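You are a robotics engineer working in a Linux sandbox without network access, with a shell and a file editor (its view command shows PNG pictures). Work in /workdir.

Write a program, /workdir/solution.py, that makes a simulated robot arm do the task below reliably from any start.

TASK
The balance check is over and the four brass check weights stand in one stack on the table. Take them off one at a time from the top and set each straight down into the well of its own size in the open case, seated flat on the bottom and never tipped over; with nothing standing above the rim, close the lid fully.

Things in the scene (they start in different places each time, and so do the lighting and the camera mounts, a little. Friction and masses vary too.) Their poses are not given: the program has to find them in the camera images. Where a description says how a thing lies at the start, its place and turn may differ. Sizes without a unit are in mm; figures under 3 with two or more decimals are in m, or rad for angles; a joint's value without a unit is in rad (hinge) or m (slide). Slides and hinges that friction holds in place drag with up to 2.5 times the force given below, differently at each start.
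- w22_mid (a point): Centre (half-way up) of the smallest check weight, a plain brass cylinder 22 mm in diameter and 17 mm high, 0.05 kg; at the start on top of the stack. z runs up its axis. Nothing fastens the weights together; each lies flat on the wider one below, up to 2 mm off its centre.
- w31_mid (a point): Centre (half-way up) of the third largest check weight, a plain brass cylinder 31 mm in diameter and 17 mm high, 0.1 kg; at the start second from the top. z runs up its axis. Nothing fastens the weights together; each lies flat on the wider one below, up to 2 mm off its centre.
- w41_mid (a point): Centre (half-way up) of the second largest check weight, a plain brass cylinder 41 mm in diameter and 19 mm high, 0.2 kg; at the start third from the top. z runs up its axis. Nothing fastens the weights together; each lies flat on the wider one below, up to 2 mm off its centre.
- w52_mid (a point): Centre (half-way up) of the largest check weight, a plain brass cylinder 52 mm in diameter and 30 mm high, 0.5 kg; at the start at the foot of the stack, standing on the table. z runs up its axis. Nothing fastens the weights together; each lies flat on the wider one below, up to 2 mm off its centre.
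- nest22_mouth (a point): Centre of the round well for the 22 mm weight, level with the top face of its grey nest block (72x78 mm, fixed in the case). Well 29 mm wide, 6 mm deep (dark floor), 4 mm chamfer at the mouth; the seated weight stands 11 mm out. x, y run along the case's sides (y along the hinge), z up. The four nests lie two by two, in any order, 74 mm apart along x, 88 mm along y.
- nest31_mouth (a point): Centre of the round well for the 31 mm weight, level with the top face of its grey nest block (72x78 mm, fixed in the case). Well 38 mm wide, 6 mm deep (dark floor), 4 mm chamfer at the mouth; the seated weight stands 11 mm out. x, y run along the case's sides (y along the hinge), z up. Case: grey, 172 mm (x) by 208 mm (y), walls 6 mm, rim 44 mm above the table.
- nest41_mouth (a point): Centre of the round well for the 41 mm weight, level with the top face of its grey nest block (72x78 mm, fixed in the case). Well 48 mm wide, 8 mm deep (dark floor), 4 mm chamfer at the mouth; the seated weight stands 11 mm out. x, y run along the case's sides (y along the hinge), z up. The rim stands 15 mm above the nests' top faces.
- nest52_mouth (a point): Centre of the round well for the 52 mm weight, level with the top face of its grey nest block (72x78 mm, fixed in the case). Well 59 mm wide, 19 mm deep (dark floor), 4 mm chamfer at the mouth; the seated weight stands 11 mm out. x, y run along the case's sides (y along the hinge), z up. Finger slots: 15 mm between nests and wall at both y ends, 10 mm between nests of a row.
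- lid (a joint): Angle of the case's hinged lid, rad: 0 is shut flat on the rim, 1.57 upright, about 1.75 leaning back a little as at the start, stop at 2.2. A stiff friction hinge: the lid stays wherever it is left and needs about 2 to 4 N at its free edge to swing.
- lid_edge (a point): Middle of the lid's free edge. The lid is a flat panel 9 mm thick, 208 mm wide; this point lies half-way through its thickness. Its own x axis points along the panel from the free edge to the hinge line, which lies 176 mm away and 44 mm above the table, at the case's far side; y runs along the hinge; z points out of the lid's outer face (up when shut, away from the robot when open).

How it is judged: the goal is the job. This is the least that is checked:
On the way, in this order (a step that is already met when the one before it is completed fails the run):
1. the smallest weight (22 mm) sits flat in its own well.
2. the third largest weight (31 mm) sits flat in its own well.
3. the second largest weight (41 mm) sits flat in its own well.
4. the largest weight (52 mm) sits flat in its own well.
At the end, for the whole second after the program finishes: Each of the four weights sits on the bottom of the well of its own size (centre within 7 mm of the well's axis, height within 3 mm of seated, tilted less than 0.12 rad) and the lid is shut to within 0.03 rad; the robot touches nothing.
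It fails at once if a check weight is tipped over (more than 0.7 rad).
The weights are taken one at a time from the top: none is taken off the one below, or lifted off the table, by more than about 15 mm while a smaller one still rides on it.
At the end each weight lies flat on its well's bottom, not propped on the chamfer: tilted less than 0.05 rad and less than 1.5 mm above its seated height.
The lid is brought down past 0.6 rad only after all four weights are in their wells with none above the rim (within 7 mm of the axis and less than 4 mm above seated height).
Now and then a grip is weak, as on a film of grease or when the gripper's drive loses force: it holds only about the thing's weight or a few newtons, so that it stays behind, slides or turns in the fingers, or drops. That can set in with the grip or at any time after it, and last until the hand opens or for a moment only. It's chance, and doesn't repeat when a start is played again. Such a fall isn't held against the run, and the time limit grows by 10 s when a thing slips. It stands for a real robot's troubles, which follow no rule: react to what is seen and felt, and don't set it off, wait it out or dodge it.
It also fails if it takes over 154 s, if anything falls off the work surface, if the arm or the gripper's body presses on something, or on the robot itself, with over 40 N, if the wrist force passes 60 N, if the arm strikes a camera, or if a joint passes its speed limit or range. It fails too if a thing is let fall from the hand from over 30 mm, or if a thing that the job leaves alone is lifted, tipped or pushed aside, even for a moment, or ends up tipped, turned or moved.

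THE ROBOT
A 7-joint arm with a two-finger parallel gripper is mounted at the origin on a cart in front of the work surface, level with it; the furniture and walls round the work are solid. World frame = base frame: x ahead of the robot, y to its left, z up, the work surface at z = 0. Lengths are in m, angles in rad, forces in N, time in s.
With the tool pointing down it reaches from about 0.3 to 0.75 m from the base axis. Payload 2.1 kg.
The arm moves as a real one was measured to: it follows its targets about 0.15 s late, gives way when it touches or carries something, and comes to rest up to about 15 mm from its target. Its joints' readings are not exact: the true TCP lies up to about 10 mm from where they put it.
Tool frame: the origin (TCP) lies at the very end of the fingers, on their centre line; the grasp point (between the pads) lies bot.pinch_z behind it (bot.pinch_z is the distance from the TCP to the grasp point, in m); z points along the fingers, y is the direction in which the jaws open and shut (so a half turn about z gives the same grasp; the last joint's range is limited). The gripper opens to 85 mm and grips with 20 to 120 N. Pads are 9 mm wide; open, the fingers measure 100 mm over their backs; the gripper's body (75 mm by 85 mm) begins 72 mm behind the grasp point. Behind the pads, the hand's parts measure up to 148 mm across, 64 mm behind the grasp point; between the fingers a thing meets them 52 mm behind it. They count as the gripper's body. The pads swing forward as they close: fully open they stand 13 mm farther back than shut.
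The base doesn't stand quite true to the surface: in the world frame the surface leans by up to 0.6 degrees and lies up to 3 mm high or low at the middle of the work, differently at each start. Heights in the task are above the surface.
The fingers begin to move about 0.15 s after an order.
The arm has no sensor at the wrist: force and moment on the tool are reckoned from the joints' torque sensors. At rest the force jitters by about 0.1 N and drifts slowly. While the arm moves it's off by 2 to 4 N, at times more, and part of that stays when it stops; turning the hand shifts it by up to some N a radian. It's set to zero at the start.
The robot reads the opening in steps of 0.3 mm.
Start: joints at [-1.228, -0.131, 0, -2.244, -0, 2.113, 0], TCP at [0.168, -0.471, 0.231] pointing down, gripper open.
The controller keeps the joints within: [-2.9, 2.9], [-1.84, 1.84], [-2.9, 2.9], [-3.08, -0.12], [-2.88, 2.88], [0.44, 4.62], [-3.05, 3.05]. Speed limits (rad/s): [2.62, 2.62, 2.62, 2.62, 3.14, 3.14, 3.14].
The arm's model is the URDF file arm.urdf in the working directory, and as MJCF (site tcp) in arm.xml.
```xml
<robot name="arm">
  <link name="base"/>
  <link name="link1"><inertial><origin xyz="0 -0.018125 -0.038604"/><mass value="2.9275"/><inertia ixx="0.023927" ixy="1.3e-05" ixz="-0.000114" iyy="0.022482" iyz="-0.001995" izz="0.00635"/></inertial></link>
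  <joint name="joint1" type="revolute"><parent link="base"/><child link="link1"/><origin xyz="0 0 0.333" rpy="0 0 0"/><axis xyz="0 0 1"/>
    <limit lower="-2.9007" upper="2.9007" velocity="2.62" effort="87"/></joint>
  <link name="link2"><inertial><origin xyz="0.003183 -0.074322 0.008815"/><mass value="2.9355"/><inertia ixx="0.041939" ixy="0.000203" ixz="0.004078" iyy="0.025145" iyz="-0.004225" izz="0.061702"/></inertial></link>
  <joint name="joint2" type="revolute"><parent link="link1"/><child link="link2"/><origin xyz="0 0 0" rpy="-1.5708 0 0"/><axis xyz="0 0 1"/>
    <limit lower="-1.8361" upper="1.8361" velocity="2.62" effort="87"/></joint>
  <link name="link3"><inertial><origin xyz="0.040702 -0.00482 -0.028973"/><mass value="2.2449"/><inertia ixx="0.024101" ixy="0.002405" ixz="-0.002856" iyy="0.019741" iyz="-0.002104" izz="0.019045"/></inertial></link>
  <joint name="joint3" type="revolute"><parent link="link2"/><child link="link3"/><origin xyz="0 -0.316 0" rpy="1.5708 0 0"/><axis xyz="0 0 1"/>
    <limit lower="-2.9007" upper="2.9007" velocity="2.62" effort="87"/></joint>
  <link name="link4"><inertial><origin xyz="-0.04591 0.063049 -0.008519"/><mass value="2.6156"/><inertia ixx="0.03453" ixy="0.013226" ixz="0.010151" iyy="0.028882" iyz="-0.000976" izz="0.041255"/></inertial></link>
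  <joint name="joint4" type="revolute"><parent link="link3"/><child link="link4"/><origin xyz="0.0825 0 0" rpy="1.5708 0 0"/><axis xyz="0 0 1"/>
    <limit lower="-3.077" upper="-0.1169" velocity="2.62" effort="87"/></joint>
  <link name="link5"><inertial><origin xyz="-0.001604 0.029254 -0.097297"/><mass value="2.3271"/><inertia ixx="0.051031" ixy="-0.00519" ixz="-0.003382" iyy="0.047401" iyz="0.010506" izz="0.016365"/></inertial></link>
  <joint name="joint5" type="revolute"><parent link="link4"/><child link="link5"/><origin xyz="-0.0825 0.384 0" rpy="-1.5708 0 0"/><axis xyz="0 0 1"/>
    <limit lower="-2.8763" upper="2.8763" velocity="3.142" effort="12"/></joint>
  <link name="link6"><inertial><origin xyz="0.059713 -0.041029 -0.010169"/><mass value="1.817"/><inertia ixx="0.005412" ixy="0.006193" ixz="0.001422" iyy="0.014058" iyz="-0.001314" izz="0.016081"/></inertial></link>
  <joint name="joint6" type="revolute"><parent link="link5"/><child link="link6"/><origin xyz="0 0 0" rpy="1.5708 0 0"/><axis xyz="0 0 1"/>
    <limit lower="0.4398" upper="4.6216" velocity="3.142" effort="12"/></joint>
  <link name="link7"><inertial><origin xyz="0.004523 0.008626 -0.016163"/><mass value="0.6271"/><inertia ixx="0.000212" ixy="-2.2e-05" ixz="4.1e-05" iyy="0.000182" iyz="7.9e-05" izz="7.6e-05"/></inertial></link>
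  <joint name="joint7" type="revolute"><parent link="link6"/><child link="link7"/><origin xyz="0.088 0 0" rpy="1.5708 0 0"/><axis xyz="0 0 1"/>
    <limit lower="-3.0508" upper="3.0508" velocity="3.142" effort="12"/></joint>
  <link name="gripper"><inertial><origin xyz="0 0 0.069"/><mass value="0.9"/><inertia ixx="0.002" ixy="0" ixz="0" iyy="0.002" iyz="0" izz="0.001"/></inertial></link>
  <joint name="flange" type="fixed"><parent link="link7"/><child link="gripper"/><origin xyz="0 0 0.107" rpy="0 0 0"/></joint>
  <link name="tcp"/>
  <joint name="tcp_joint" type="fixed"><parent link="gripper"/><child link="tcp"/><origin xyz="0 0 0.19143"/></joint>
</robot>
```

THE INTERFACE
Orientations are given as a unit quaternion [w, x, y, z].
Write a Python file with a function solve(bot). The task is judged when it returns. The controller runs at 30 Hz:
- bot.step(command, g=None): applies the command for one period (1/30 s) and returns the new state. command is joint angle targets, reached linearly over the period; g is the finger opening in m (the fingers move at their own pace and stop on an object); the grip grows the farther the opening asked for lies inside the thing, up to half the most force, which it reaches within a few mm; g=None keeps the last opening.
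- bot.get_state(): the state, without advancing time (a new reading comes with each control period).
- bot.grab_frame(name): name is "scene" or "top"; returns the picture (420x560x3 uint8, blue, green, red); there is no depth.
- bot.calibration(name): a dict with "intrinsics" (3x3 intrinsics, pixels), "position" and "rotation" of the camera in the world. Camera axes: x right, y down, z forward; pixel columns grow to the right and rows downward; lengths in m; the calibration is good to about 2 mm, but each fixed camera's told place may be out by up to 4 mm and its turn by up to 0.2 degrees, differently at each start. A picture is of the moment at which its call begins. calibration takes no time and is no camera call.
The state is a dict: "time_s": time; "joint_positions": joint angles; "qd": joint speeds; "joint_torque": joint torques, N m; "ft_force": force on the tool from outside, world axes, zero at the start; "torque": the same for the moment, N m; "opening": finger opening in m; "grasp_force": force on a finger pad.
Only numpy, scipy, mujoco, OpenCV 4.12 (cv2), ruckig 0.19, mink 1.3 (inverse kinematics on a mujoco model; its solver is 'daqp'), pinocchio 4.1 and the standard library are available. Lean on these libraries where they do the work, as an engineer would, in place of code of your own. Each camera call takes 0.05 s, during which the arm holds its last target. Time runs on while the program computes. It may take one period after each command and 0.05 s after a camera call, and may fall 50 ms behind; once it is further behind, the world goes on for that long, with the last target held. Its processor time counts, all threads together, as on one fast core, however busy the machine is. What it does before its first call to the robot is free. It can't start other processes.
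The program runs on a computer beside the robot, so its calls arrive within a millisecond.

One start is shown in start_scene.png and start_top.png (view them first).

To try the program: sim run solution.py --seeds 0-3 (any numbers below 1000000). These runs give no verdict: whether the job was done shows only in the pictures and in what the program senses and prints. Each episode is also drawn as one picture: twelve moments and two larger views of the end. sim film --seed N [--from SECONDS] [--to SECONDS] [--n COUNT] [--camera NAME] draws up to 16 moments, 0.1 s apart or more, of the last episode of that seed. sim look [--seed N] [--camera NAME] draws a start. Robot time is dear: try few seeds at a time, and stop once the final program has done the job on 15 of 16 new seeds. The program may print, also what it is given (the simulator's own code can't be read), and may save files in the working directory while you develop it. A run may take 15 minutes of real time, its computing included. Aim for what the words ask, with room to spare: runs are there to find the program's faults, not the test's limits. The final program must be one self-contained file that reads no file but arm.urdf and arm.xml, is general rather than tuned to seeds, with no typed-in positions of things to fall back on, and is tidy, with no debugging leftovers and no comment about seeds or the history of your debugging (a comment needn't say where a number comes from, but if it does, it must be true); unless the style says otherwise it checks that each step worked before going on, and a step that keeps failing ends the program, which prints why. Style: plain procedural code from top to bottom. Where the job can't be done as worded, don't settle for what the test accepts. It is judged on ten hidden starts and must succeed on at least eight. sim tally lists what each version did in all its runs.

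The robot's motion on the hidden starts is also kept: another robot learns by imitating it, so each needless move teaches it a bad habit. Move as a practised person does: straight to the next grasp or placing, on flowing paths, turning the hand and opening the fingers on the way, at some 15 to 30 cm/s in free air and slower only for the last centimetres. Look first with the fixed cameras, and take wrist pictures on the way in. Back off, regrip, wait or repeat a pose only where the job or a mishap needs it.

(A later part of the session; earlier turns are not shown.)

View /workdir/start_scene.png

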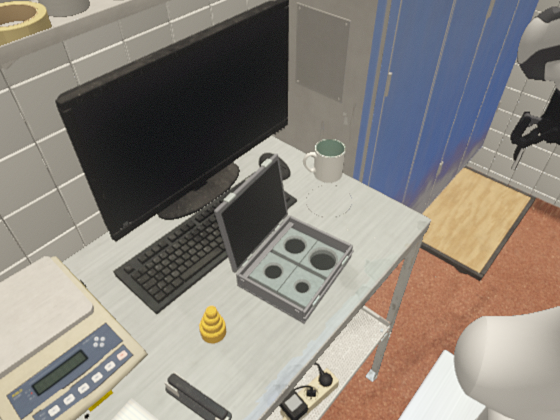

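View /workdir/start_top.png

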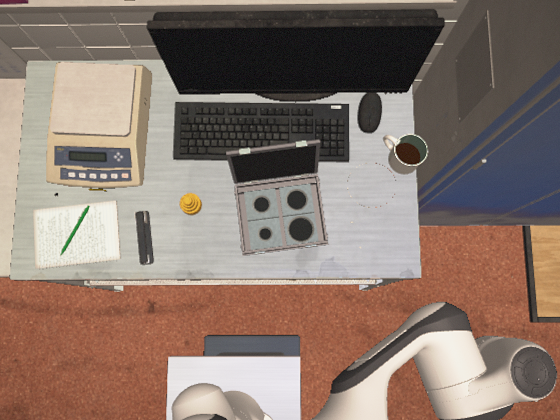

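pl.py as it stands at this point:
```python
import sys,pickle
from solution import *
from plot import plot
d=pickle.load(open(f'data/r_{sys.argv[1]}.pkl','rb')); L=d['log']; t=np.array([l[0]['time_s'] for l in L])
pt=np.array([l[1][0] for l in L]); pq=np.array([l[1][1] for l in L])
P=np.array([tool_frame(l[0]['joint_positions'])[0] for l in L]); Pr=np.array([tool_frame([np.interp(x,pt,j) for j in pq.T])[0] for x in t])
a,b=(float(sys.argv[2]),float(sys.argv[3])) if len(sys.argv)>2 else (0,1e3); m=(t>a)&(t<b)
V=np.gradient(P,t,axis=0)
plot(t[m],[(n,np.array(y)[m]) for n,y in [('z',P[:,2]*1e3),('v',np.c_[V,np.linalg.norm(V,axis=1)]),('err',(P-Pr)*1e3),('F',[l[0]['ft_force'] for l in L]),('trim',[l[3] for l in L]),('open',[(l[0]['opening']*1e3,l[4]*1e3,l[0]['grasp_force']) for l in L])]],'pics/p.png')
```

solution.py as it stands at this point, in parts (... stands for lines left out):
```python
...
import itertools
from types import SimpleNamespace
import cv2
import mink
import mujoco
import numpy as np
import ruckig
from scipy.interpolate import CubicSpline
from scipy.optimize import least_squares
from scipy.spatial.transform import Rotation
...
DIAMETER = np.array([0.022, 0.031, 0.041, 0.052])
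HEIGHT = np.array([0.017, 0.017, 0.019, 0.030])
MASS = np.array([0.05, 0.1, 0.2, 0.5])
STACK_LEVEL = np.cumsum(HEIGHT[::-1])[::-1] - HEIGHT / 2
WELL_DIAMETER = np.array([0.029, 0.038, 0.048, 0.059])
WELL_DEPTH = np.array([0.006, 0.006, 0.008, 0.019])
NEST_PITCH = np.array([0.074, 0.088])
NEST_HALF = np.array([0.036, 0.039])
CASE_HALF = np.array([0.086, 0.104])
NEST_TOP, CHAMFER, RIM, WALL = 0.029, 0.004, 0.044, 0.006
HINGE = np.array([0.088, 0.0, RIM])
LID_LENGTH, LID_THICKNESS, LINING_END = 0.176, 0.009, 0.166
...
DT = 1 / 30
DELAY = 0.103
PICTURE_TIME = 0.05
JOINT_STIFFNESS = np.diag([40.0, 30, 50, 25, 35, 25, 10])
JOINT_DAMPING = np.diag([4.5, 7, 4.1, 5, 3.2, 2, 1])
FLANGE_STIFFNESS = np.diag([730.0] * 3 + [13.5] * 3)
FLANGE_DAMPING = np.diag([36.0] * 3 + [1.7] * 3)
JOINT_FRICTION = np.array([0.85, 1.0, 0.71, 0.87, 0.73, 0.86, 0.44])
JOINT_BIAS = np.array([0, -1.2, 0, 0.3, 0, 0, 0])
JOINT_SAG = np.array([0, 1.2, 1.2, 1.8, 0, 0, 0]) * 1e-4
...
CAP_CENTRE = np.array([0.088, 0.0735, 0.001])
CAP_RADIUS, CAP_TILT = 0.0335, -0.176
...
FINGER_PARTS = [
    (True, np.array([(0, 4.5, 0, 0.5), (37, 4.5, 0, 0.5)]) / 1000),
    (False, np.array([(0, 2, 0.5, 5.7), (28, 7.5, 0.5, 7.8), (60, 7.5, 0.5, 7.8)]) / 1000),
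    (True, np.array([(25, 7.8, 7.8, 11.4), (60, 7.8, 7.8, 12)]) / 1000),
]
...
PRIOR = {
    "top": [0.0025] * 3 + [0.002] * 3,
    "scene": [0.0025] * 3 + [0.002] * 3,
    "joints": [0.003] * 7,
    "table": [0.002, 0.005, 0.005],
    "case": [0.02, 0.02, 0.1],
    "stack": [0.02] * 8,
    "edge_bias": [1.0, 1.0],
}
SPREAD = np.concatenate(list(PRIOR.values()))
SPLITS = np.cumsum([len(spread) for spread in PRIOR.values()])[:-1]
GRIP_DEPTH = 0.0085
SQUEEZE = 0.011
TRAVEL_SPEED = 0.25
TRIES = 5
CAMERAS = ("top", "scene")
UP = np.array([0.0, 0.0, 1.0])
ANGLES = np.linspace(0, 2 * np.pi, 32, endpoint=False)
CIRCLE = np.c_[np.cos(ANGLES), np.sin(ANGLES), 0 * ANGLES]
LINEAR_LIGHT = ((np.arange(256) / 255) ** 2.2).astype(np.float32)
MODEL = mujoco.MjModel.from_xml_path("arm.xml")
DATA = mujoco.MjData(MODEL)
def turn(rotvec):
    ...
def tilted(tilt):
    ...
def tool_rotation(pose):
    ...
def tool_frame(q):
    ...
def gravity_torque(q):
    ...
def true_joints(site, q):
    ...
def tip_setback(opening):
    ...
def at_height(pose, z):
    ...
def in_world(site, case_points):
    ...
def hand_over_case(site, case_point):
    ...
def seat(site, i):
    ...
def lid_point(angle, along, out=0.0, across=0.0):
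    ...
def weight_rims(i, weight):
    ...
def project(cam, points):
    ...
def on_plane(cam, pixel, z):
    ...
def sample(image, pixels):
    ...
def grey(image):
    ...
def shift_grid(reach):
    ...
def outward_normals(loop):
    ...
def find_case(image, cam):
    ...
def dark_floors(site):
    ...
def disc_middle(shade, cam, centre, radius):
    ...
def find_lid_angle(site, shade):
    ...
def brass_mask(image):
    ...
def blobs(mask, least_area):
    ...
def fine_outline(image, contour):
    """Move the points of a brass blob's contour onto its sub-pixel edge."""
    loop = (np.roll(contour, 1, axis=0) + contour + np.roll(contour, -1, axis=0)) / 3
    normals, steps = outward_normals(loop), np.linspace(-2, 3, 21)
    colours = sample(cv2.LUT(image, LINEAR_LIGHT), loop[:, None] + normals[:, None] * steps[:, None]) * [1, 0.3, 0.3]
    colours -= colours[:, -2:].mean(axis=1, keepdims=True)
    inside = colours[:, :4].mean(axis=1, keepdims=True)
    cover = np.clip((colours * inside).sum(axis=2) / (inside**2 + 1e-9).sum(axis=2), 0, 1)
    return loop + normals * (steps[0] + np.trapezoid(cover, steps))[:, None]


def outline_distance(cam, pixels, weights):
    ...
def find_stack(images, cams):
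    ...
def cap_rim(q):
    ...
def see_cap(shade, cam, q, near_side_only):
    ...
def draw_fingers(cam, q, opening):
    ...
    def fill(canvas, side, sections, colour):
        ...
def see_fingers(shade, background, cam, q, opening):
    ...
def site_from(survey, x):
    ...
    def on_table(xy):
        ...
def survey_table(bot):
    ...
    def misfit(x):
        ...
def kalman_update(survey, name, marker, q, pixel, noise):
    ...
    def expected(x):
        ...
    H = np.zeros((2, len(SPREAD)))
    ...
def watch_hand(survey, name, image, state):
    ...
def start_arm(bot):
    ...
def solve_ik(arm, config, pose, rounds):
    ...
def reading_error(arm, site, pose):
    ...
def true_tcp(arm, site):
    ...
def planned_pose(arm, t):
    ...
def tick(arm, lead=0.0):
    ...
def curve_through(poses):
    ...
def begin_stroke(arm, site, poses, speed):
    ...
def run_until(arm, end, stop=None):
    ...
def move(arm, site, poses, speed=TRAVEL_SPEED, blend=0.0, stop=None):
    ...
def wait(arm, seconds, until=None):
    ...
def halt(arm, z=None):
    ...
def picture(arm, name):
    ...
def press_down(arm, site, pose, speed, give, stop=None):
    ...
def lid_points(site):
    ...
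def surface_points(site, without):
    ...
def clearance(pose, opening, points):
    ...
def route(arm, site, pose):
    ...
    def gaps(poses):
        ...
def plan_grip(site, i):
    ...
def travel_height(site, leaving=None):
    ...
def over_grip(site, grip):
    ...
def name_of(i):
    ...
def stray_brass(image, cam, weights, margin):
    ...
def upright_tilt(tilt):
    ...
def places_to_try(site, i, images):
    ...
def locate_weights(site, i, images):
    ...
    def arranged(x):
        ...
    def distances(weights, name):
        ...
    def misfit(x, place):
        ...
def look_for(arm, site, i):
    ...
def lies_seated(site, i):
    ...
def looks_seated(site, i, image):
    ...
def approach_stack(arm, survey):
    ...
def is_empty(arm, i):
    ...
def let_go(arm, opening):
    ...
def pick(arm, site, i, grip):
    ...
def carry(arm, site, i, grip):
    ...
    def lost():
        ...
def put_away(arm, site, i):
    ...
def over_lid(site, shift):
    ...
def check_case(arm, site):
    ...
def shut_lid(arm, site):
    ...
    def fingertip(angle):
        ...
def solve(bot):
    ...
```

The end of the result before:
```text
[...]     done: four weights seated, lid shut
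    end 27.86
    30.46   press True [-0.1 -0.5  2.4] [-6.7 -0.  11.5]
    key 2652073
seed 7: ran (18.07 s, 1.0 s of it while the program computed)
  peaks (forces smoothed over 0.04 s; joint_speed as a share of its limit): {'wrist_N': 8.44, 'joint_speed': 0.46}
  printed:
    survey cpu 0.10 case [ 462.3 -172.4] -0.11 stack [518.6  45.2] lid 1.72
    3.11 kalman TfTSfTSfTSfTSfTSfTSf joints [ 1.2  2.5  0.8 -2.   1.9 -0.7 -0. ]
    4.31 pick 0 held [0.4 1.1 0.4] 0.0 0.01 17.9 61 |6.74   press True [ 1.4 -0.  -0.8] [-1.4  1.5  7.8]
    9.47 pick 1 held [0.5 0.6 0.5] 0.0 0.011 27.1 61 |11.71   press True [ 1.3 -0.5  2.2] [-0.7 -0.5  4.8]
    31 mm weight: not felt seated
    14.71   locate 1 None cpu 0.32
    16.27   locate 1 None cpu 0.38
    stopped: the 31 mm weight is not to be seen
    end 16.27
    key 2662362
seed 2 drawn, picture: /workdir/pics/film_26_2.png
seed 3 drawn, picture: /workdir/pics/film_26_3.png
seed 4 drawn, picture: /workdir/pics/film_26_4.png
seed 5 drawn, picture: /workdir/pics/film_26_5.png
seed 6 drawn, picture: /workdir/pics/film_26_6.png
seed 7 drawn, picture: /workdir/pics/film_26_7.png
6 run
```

```bash
cd /workdir; python pl.py 2662362 5 13; cat > loc_dbg.py <<'E'
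import pickle,time,sys
from solution import *
d=pickle.load(open(f'data/r_{sys.argv[1]}.pkl','rb')); s=d['site']; i=int(sys.argv[2]); rows=[]
for k in (-4,-2):
    ims={n:im for n,_,im in d['fr'][k:][:2]}
    t=time.time(); r=locate_weights(s,i,ims); print(time.time()-t,places_to_try(s,i,ims),r and [((r[j]-s.weights[j])*1e3).round(1) for j in range(4)]); row=[]
    for n,cam in s.cams.items():
        u=project(cam,np.mean([w[:3] for w in s.weights.values()],0)).round(); a=cv2.resize(cv2.getRectSubPix(ims[n],(181,141),tuple(u)),None,fx=5,fy=5,interpolation=cv2.INTER_CUBIC)
        for b in blobs(brass_mask(ims[n]),12):
            for p in fine_outline(ims[n],b): cv2.circle(a,((p-u+[90.5,70.5])*5).astype(int),1,(0,0,255),-1)
        for j,w in (r or s.weights).items(): cv2.polylines(a,[cv2.convexHull(((project(cam,weight_rims(j,w))-u+[90.5,70.5])*5).astype(np.int32))],True,(255,0,0),1)
        row.append(a)
    rows.append(np.hstack(row))
cv2.imwrite('pics/a.png',np.vstack(rows))
E
python loc_dbg.py 2662362 1
```

View /workdir/pics/a.png

View /workdir/pics/p.png

```text
0.32370877265930176 [array([ 0.50590485, -0.13327989,  0.03191606]), array([ 0.50756523, -0.13411677,  0.03029538])] None
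0.36060309410095215 [array([ 0.50590485, -0.13327989,  0.03191606]), array([ 0.5074987 , -0.13404896,  0.03029538])] None
```

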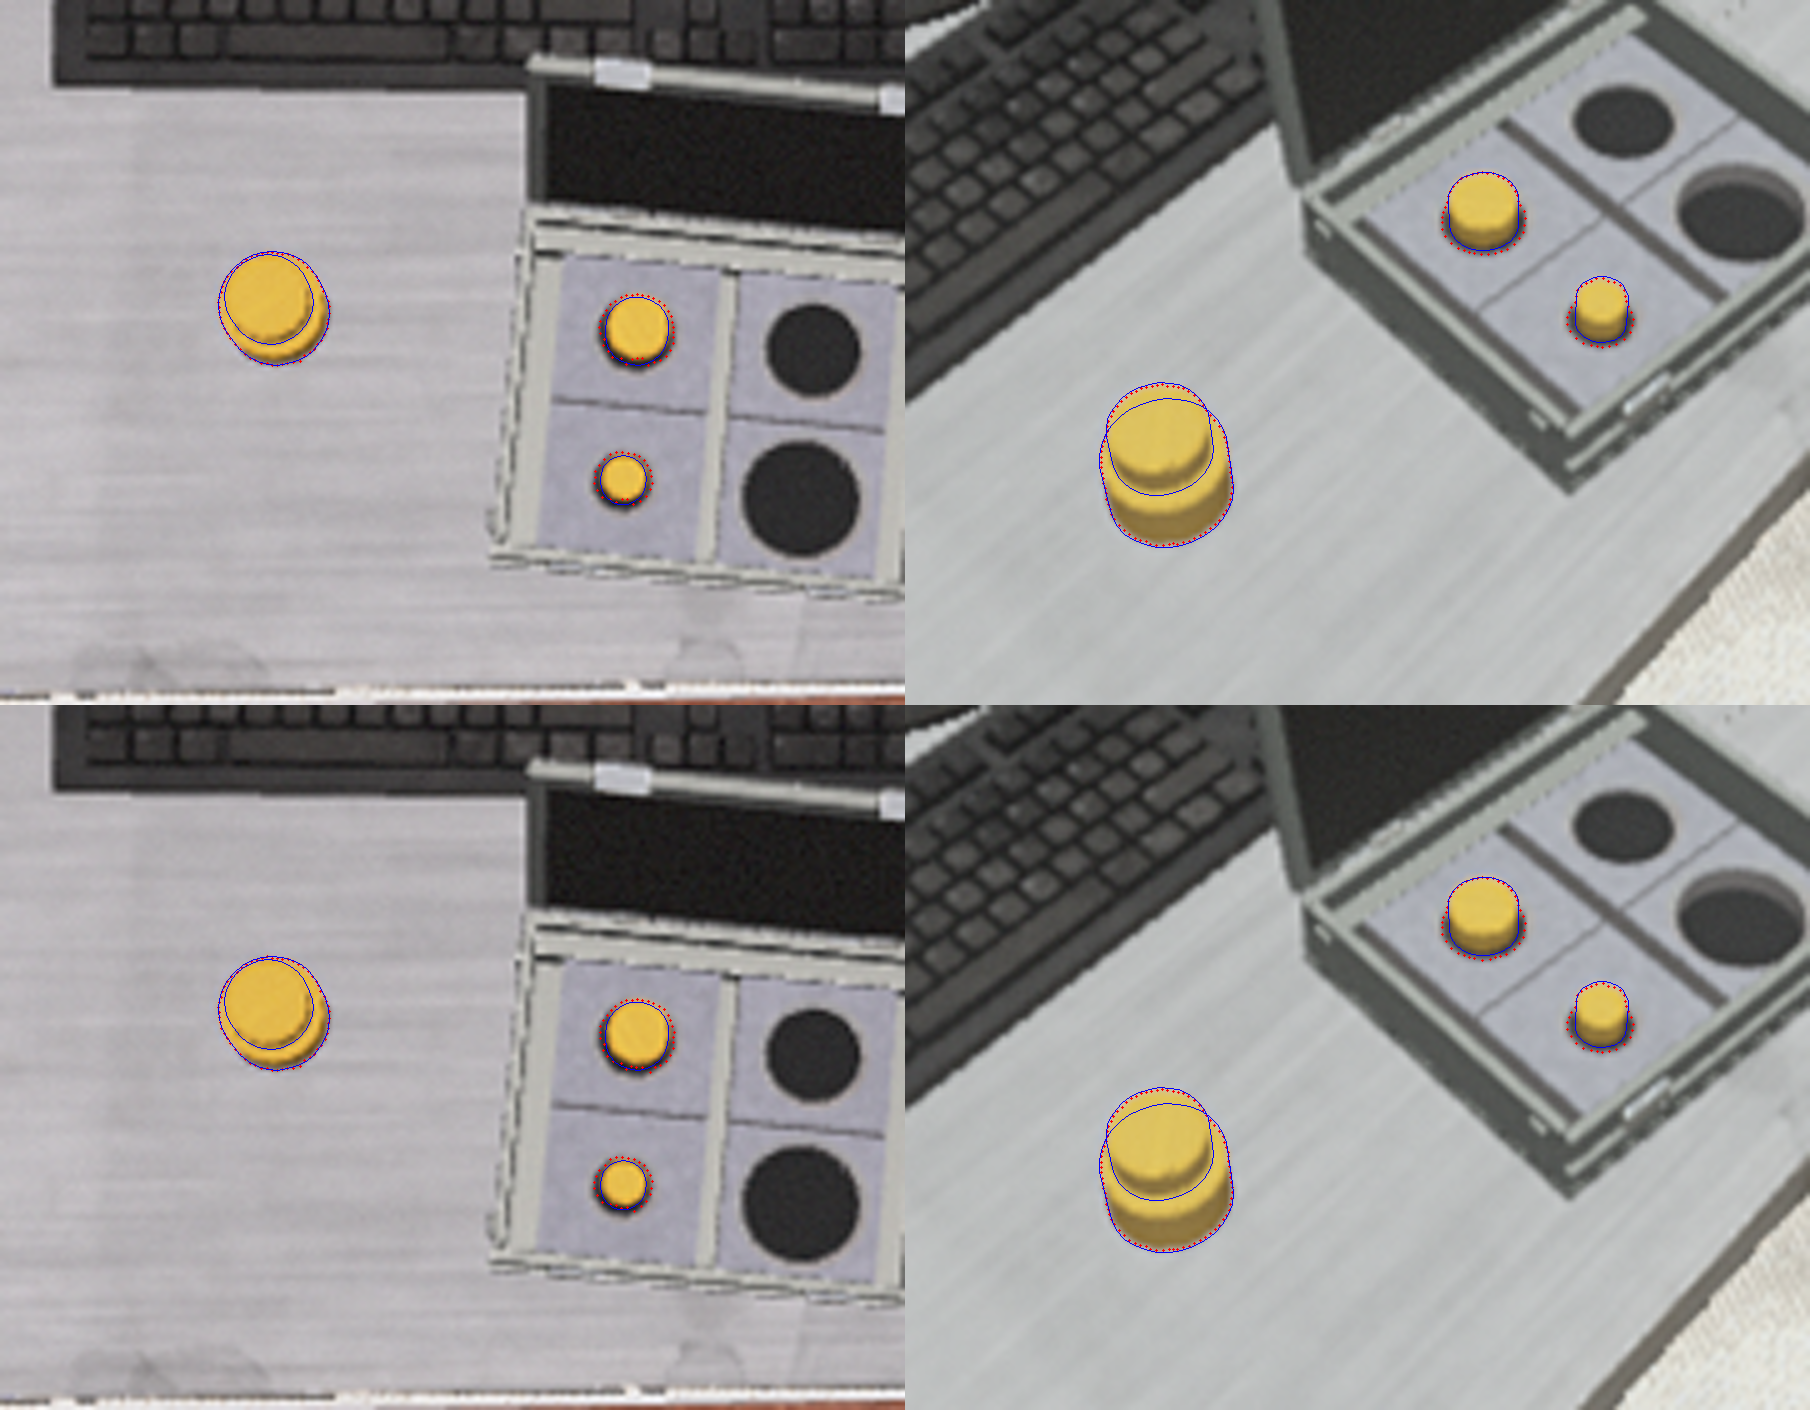

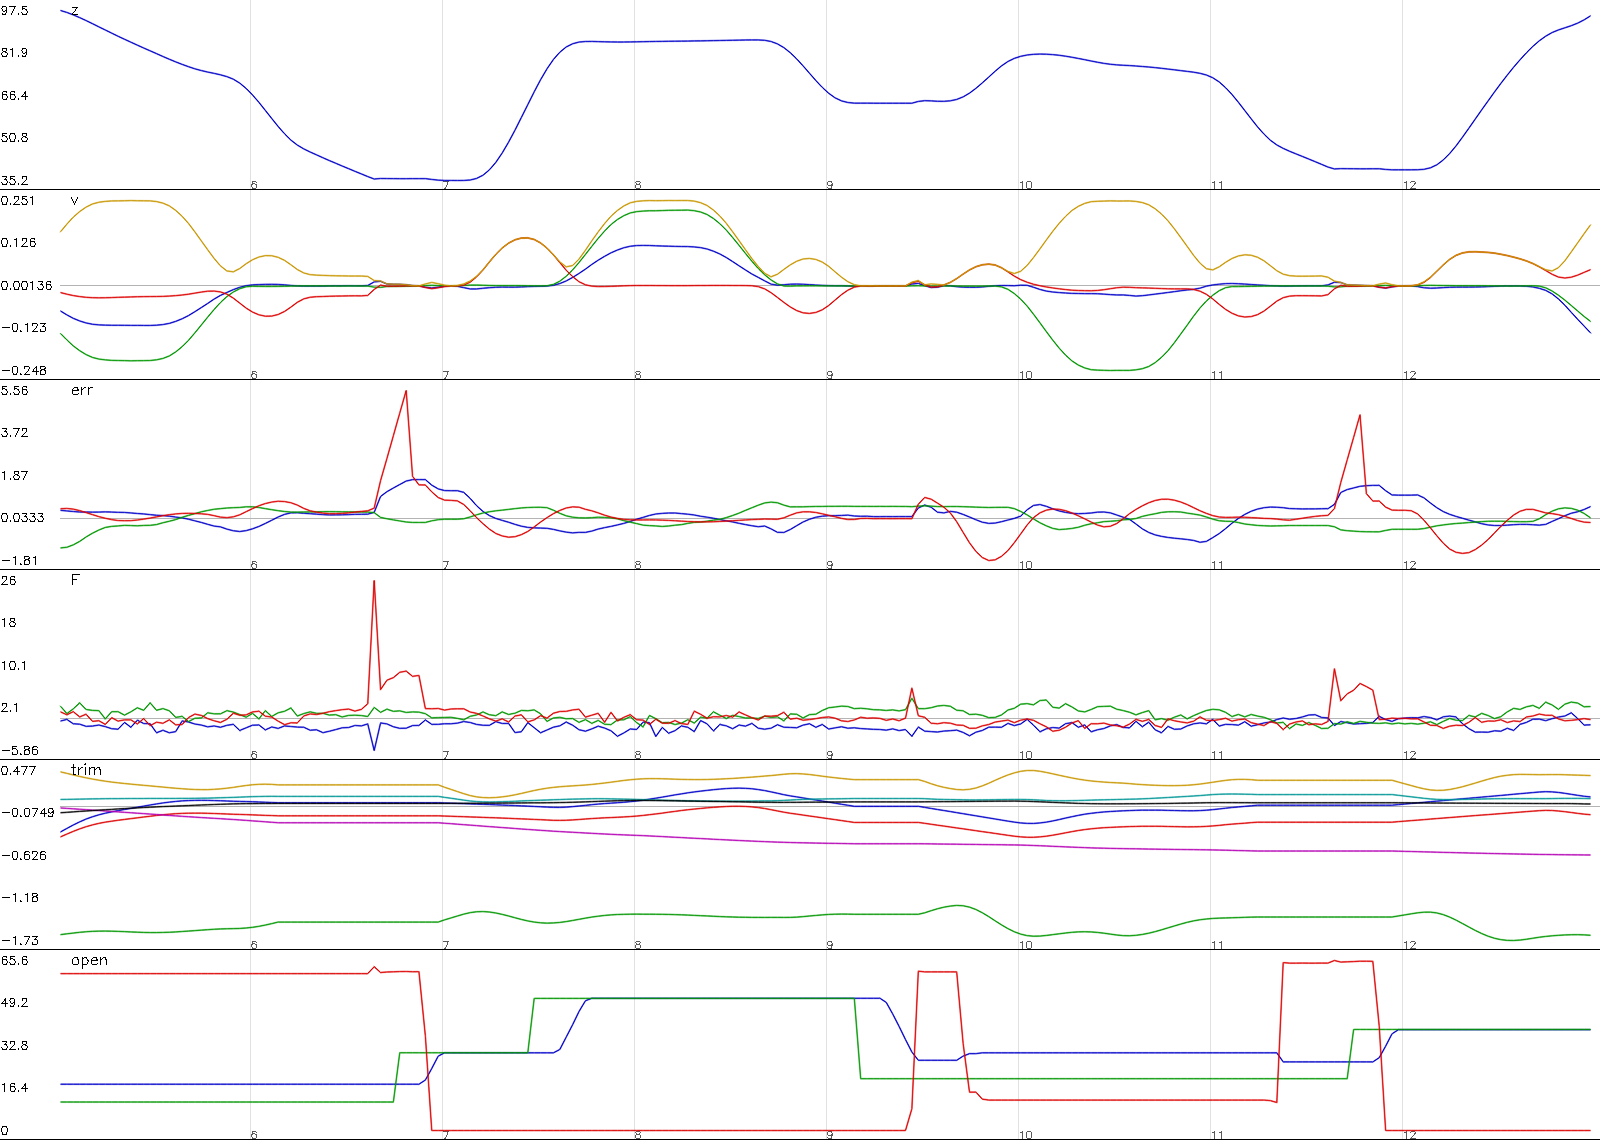

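```bash
cd /workdir; cat > replay.py <<'E'
import pickle,glob,sys,solution as S
from solution import *
np.set_printoptions(precision=1,suppress=True,linewidth=200)
R=[pickle.load(open(f,'rb')) for f in sorted(glob.glob('data/r_*'))]; R=[d for d in R if d['touch']]
class B:
    def __init__(s,d): s.d=d
    def grab_frame(s,n): return [im for m,_,im in s.d['fr'][:2] if m==n][0]
    def calibration(s,n): return s.d['cal'][n]
def run(tag=''):
    E=[];J=[];Bs=[];Sd=[];W=[]
    for d in R:
        sv=survey_table(B(d))
        for n,st,im in d['fr'][2:]:
            if st['time_s']<3.3: watch_hand(sv,n,im,st)
        site=site_from(sv,sv.x); p=tool_frame(true_joints(site,d['touch']['joint_positions']))[0]
        E.append((p[2]-site.weights[3][2]+.015)*1e3); J.append(site.joint_offset*1e3); Bs.append(list(site.edge_bias.values())); W.append([(site.weights[i]-d['w0'][i])[:2]*1e3 for i in range(4)])
    print(tag,np.array(E),'mean %.2f sd %.2f'%(np.mean(E),np.std(E)),'J',np.mean(J,0),np.std(J,0),'bias',np.mean(Bs,0)*10,np.std(Bs,0)*10,'dW',np.abs(W).max((0,2)))
if __name__=="__main__": run()
E
python replay.py; cp solution.py old.py; python - <<'E'
s=open('solution.py').read()
a=s.index('    colours = sample(cv2.LUT'); b=s.index('    return loop + normals')
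s=s[:a]+'''    yellow = sample(cv2.LUT(image, LINEAR_LIGHT), loop[:, None] + normals[:, None] * steps[:, None]) @ [-1, 0.5, 0.5]
    yellow -= yellow[:, -2:].mean(axis=1, keepdims=True)
    cover = np.clip(yellow / np.maximum(yellow[:, :4].mean(axis=1, keepdims=True), 0.01), 0, 1)
'''+s[b:]
open('solution.py','w').write(s)
E
python replay.py; python loc_dbg.py 2662362 1
```

```text
 [ 0.7 -1.1 -1.3  2.4  1.7  1.5 -0.5] mean 0.50 sd 1.36 J [ 0.8  2.1  0.8 -1.7  0.9 -0.7  0. ] [0.7 0.6 0.5 1.  1.1 0.7 0. ] bias [-1.  -4.1] [0.4 0.4] dW [0. 0. 0. 0.]
 [ 0.9 -0.8 -1.   2.3  2.5  2.2  0.4] mean 0.91 sd 1.35 J [ 0.7  1.7  0.8 -1.8  1.  -0.6 -0. ] [0.8 0.6 0.6 0.8 1.1 0.6 0. ] bias [-5.7 -5.1] [1.3 0.8] dW [1.  1.3 1.5 1.3]
0.37215614318847656 [array([ 0.50590485, -0.13327989,  0.03191606]), array([ 0.50756523, -0.13411677,  0.03029538])] [array([ 0.5, -0.1,  0. ,  0. ,  0. ]), array([   2.3,   -1.2,   -2. ,  -31.6, -124.3]), array([-0.1,  0.2,  0. ,  0. ,  0. ]), array([ 0.1, -0. ,  0. ,  0. ,  0. ])]
0.35510826110839844 [array([ 0.50590485, -0.13327989,  0.03191606]), array([ 0.5074987 , -0.13404896,  0.03029538])] [array([ 0.5, -0.1,  0. ,  0. ,  0. ]), array([   2.3,   -1.2,   -1.9,  -31.4, -125. ]), array([-0.1,  0.2,  0. ,  0. ,  0. ]), array([ 0.1, -0.1,  0. ,  0. ,  0. ])]
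```

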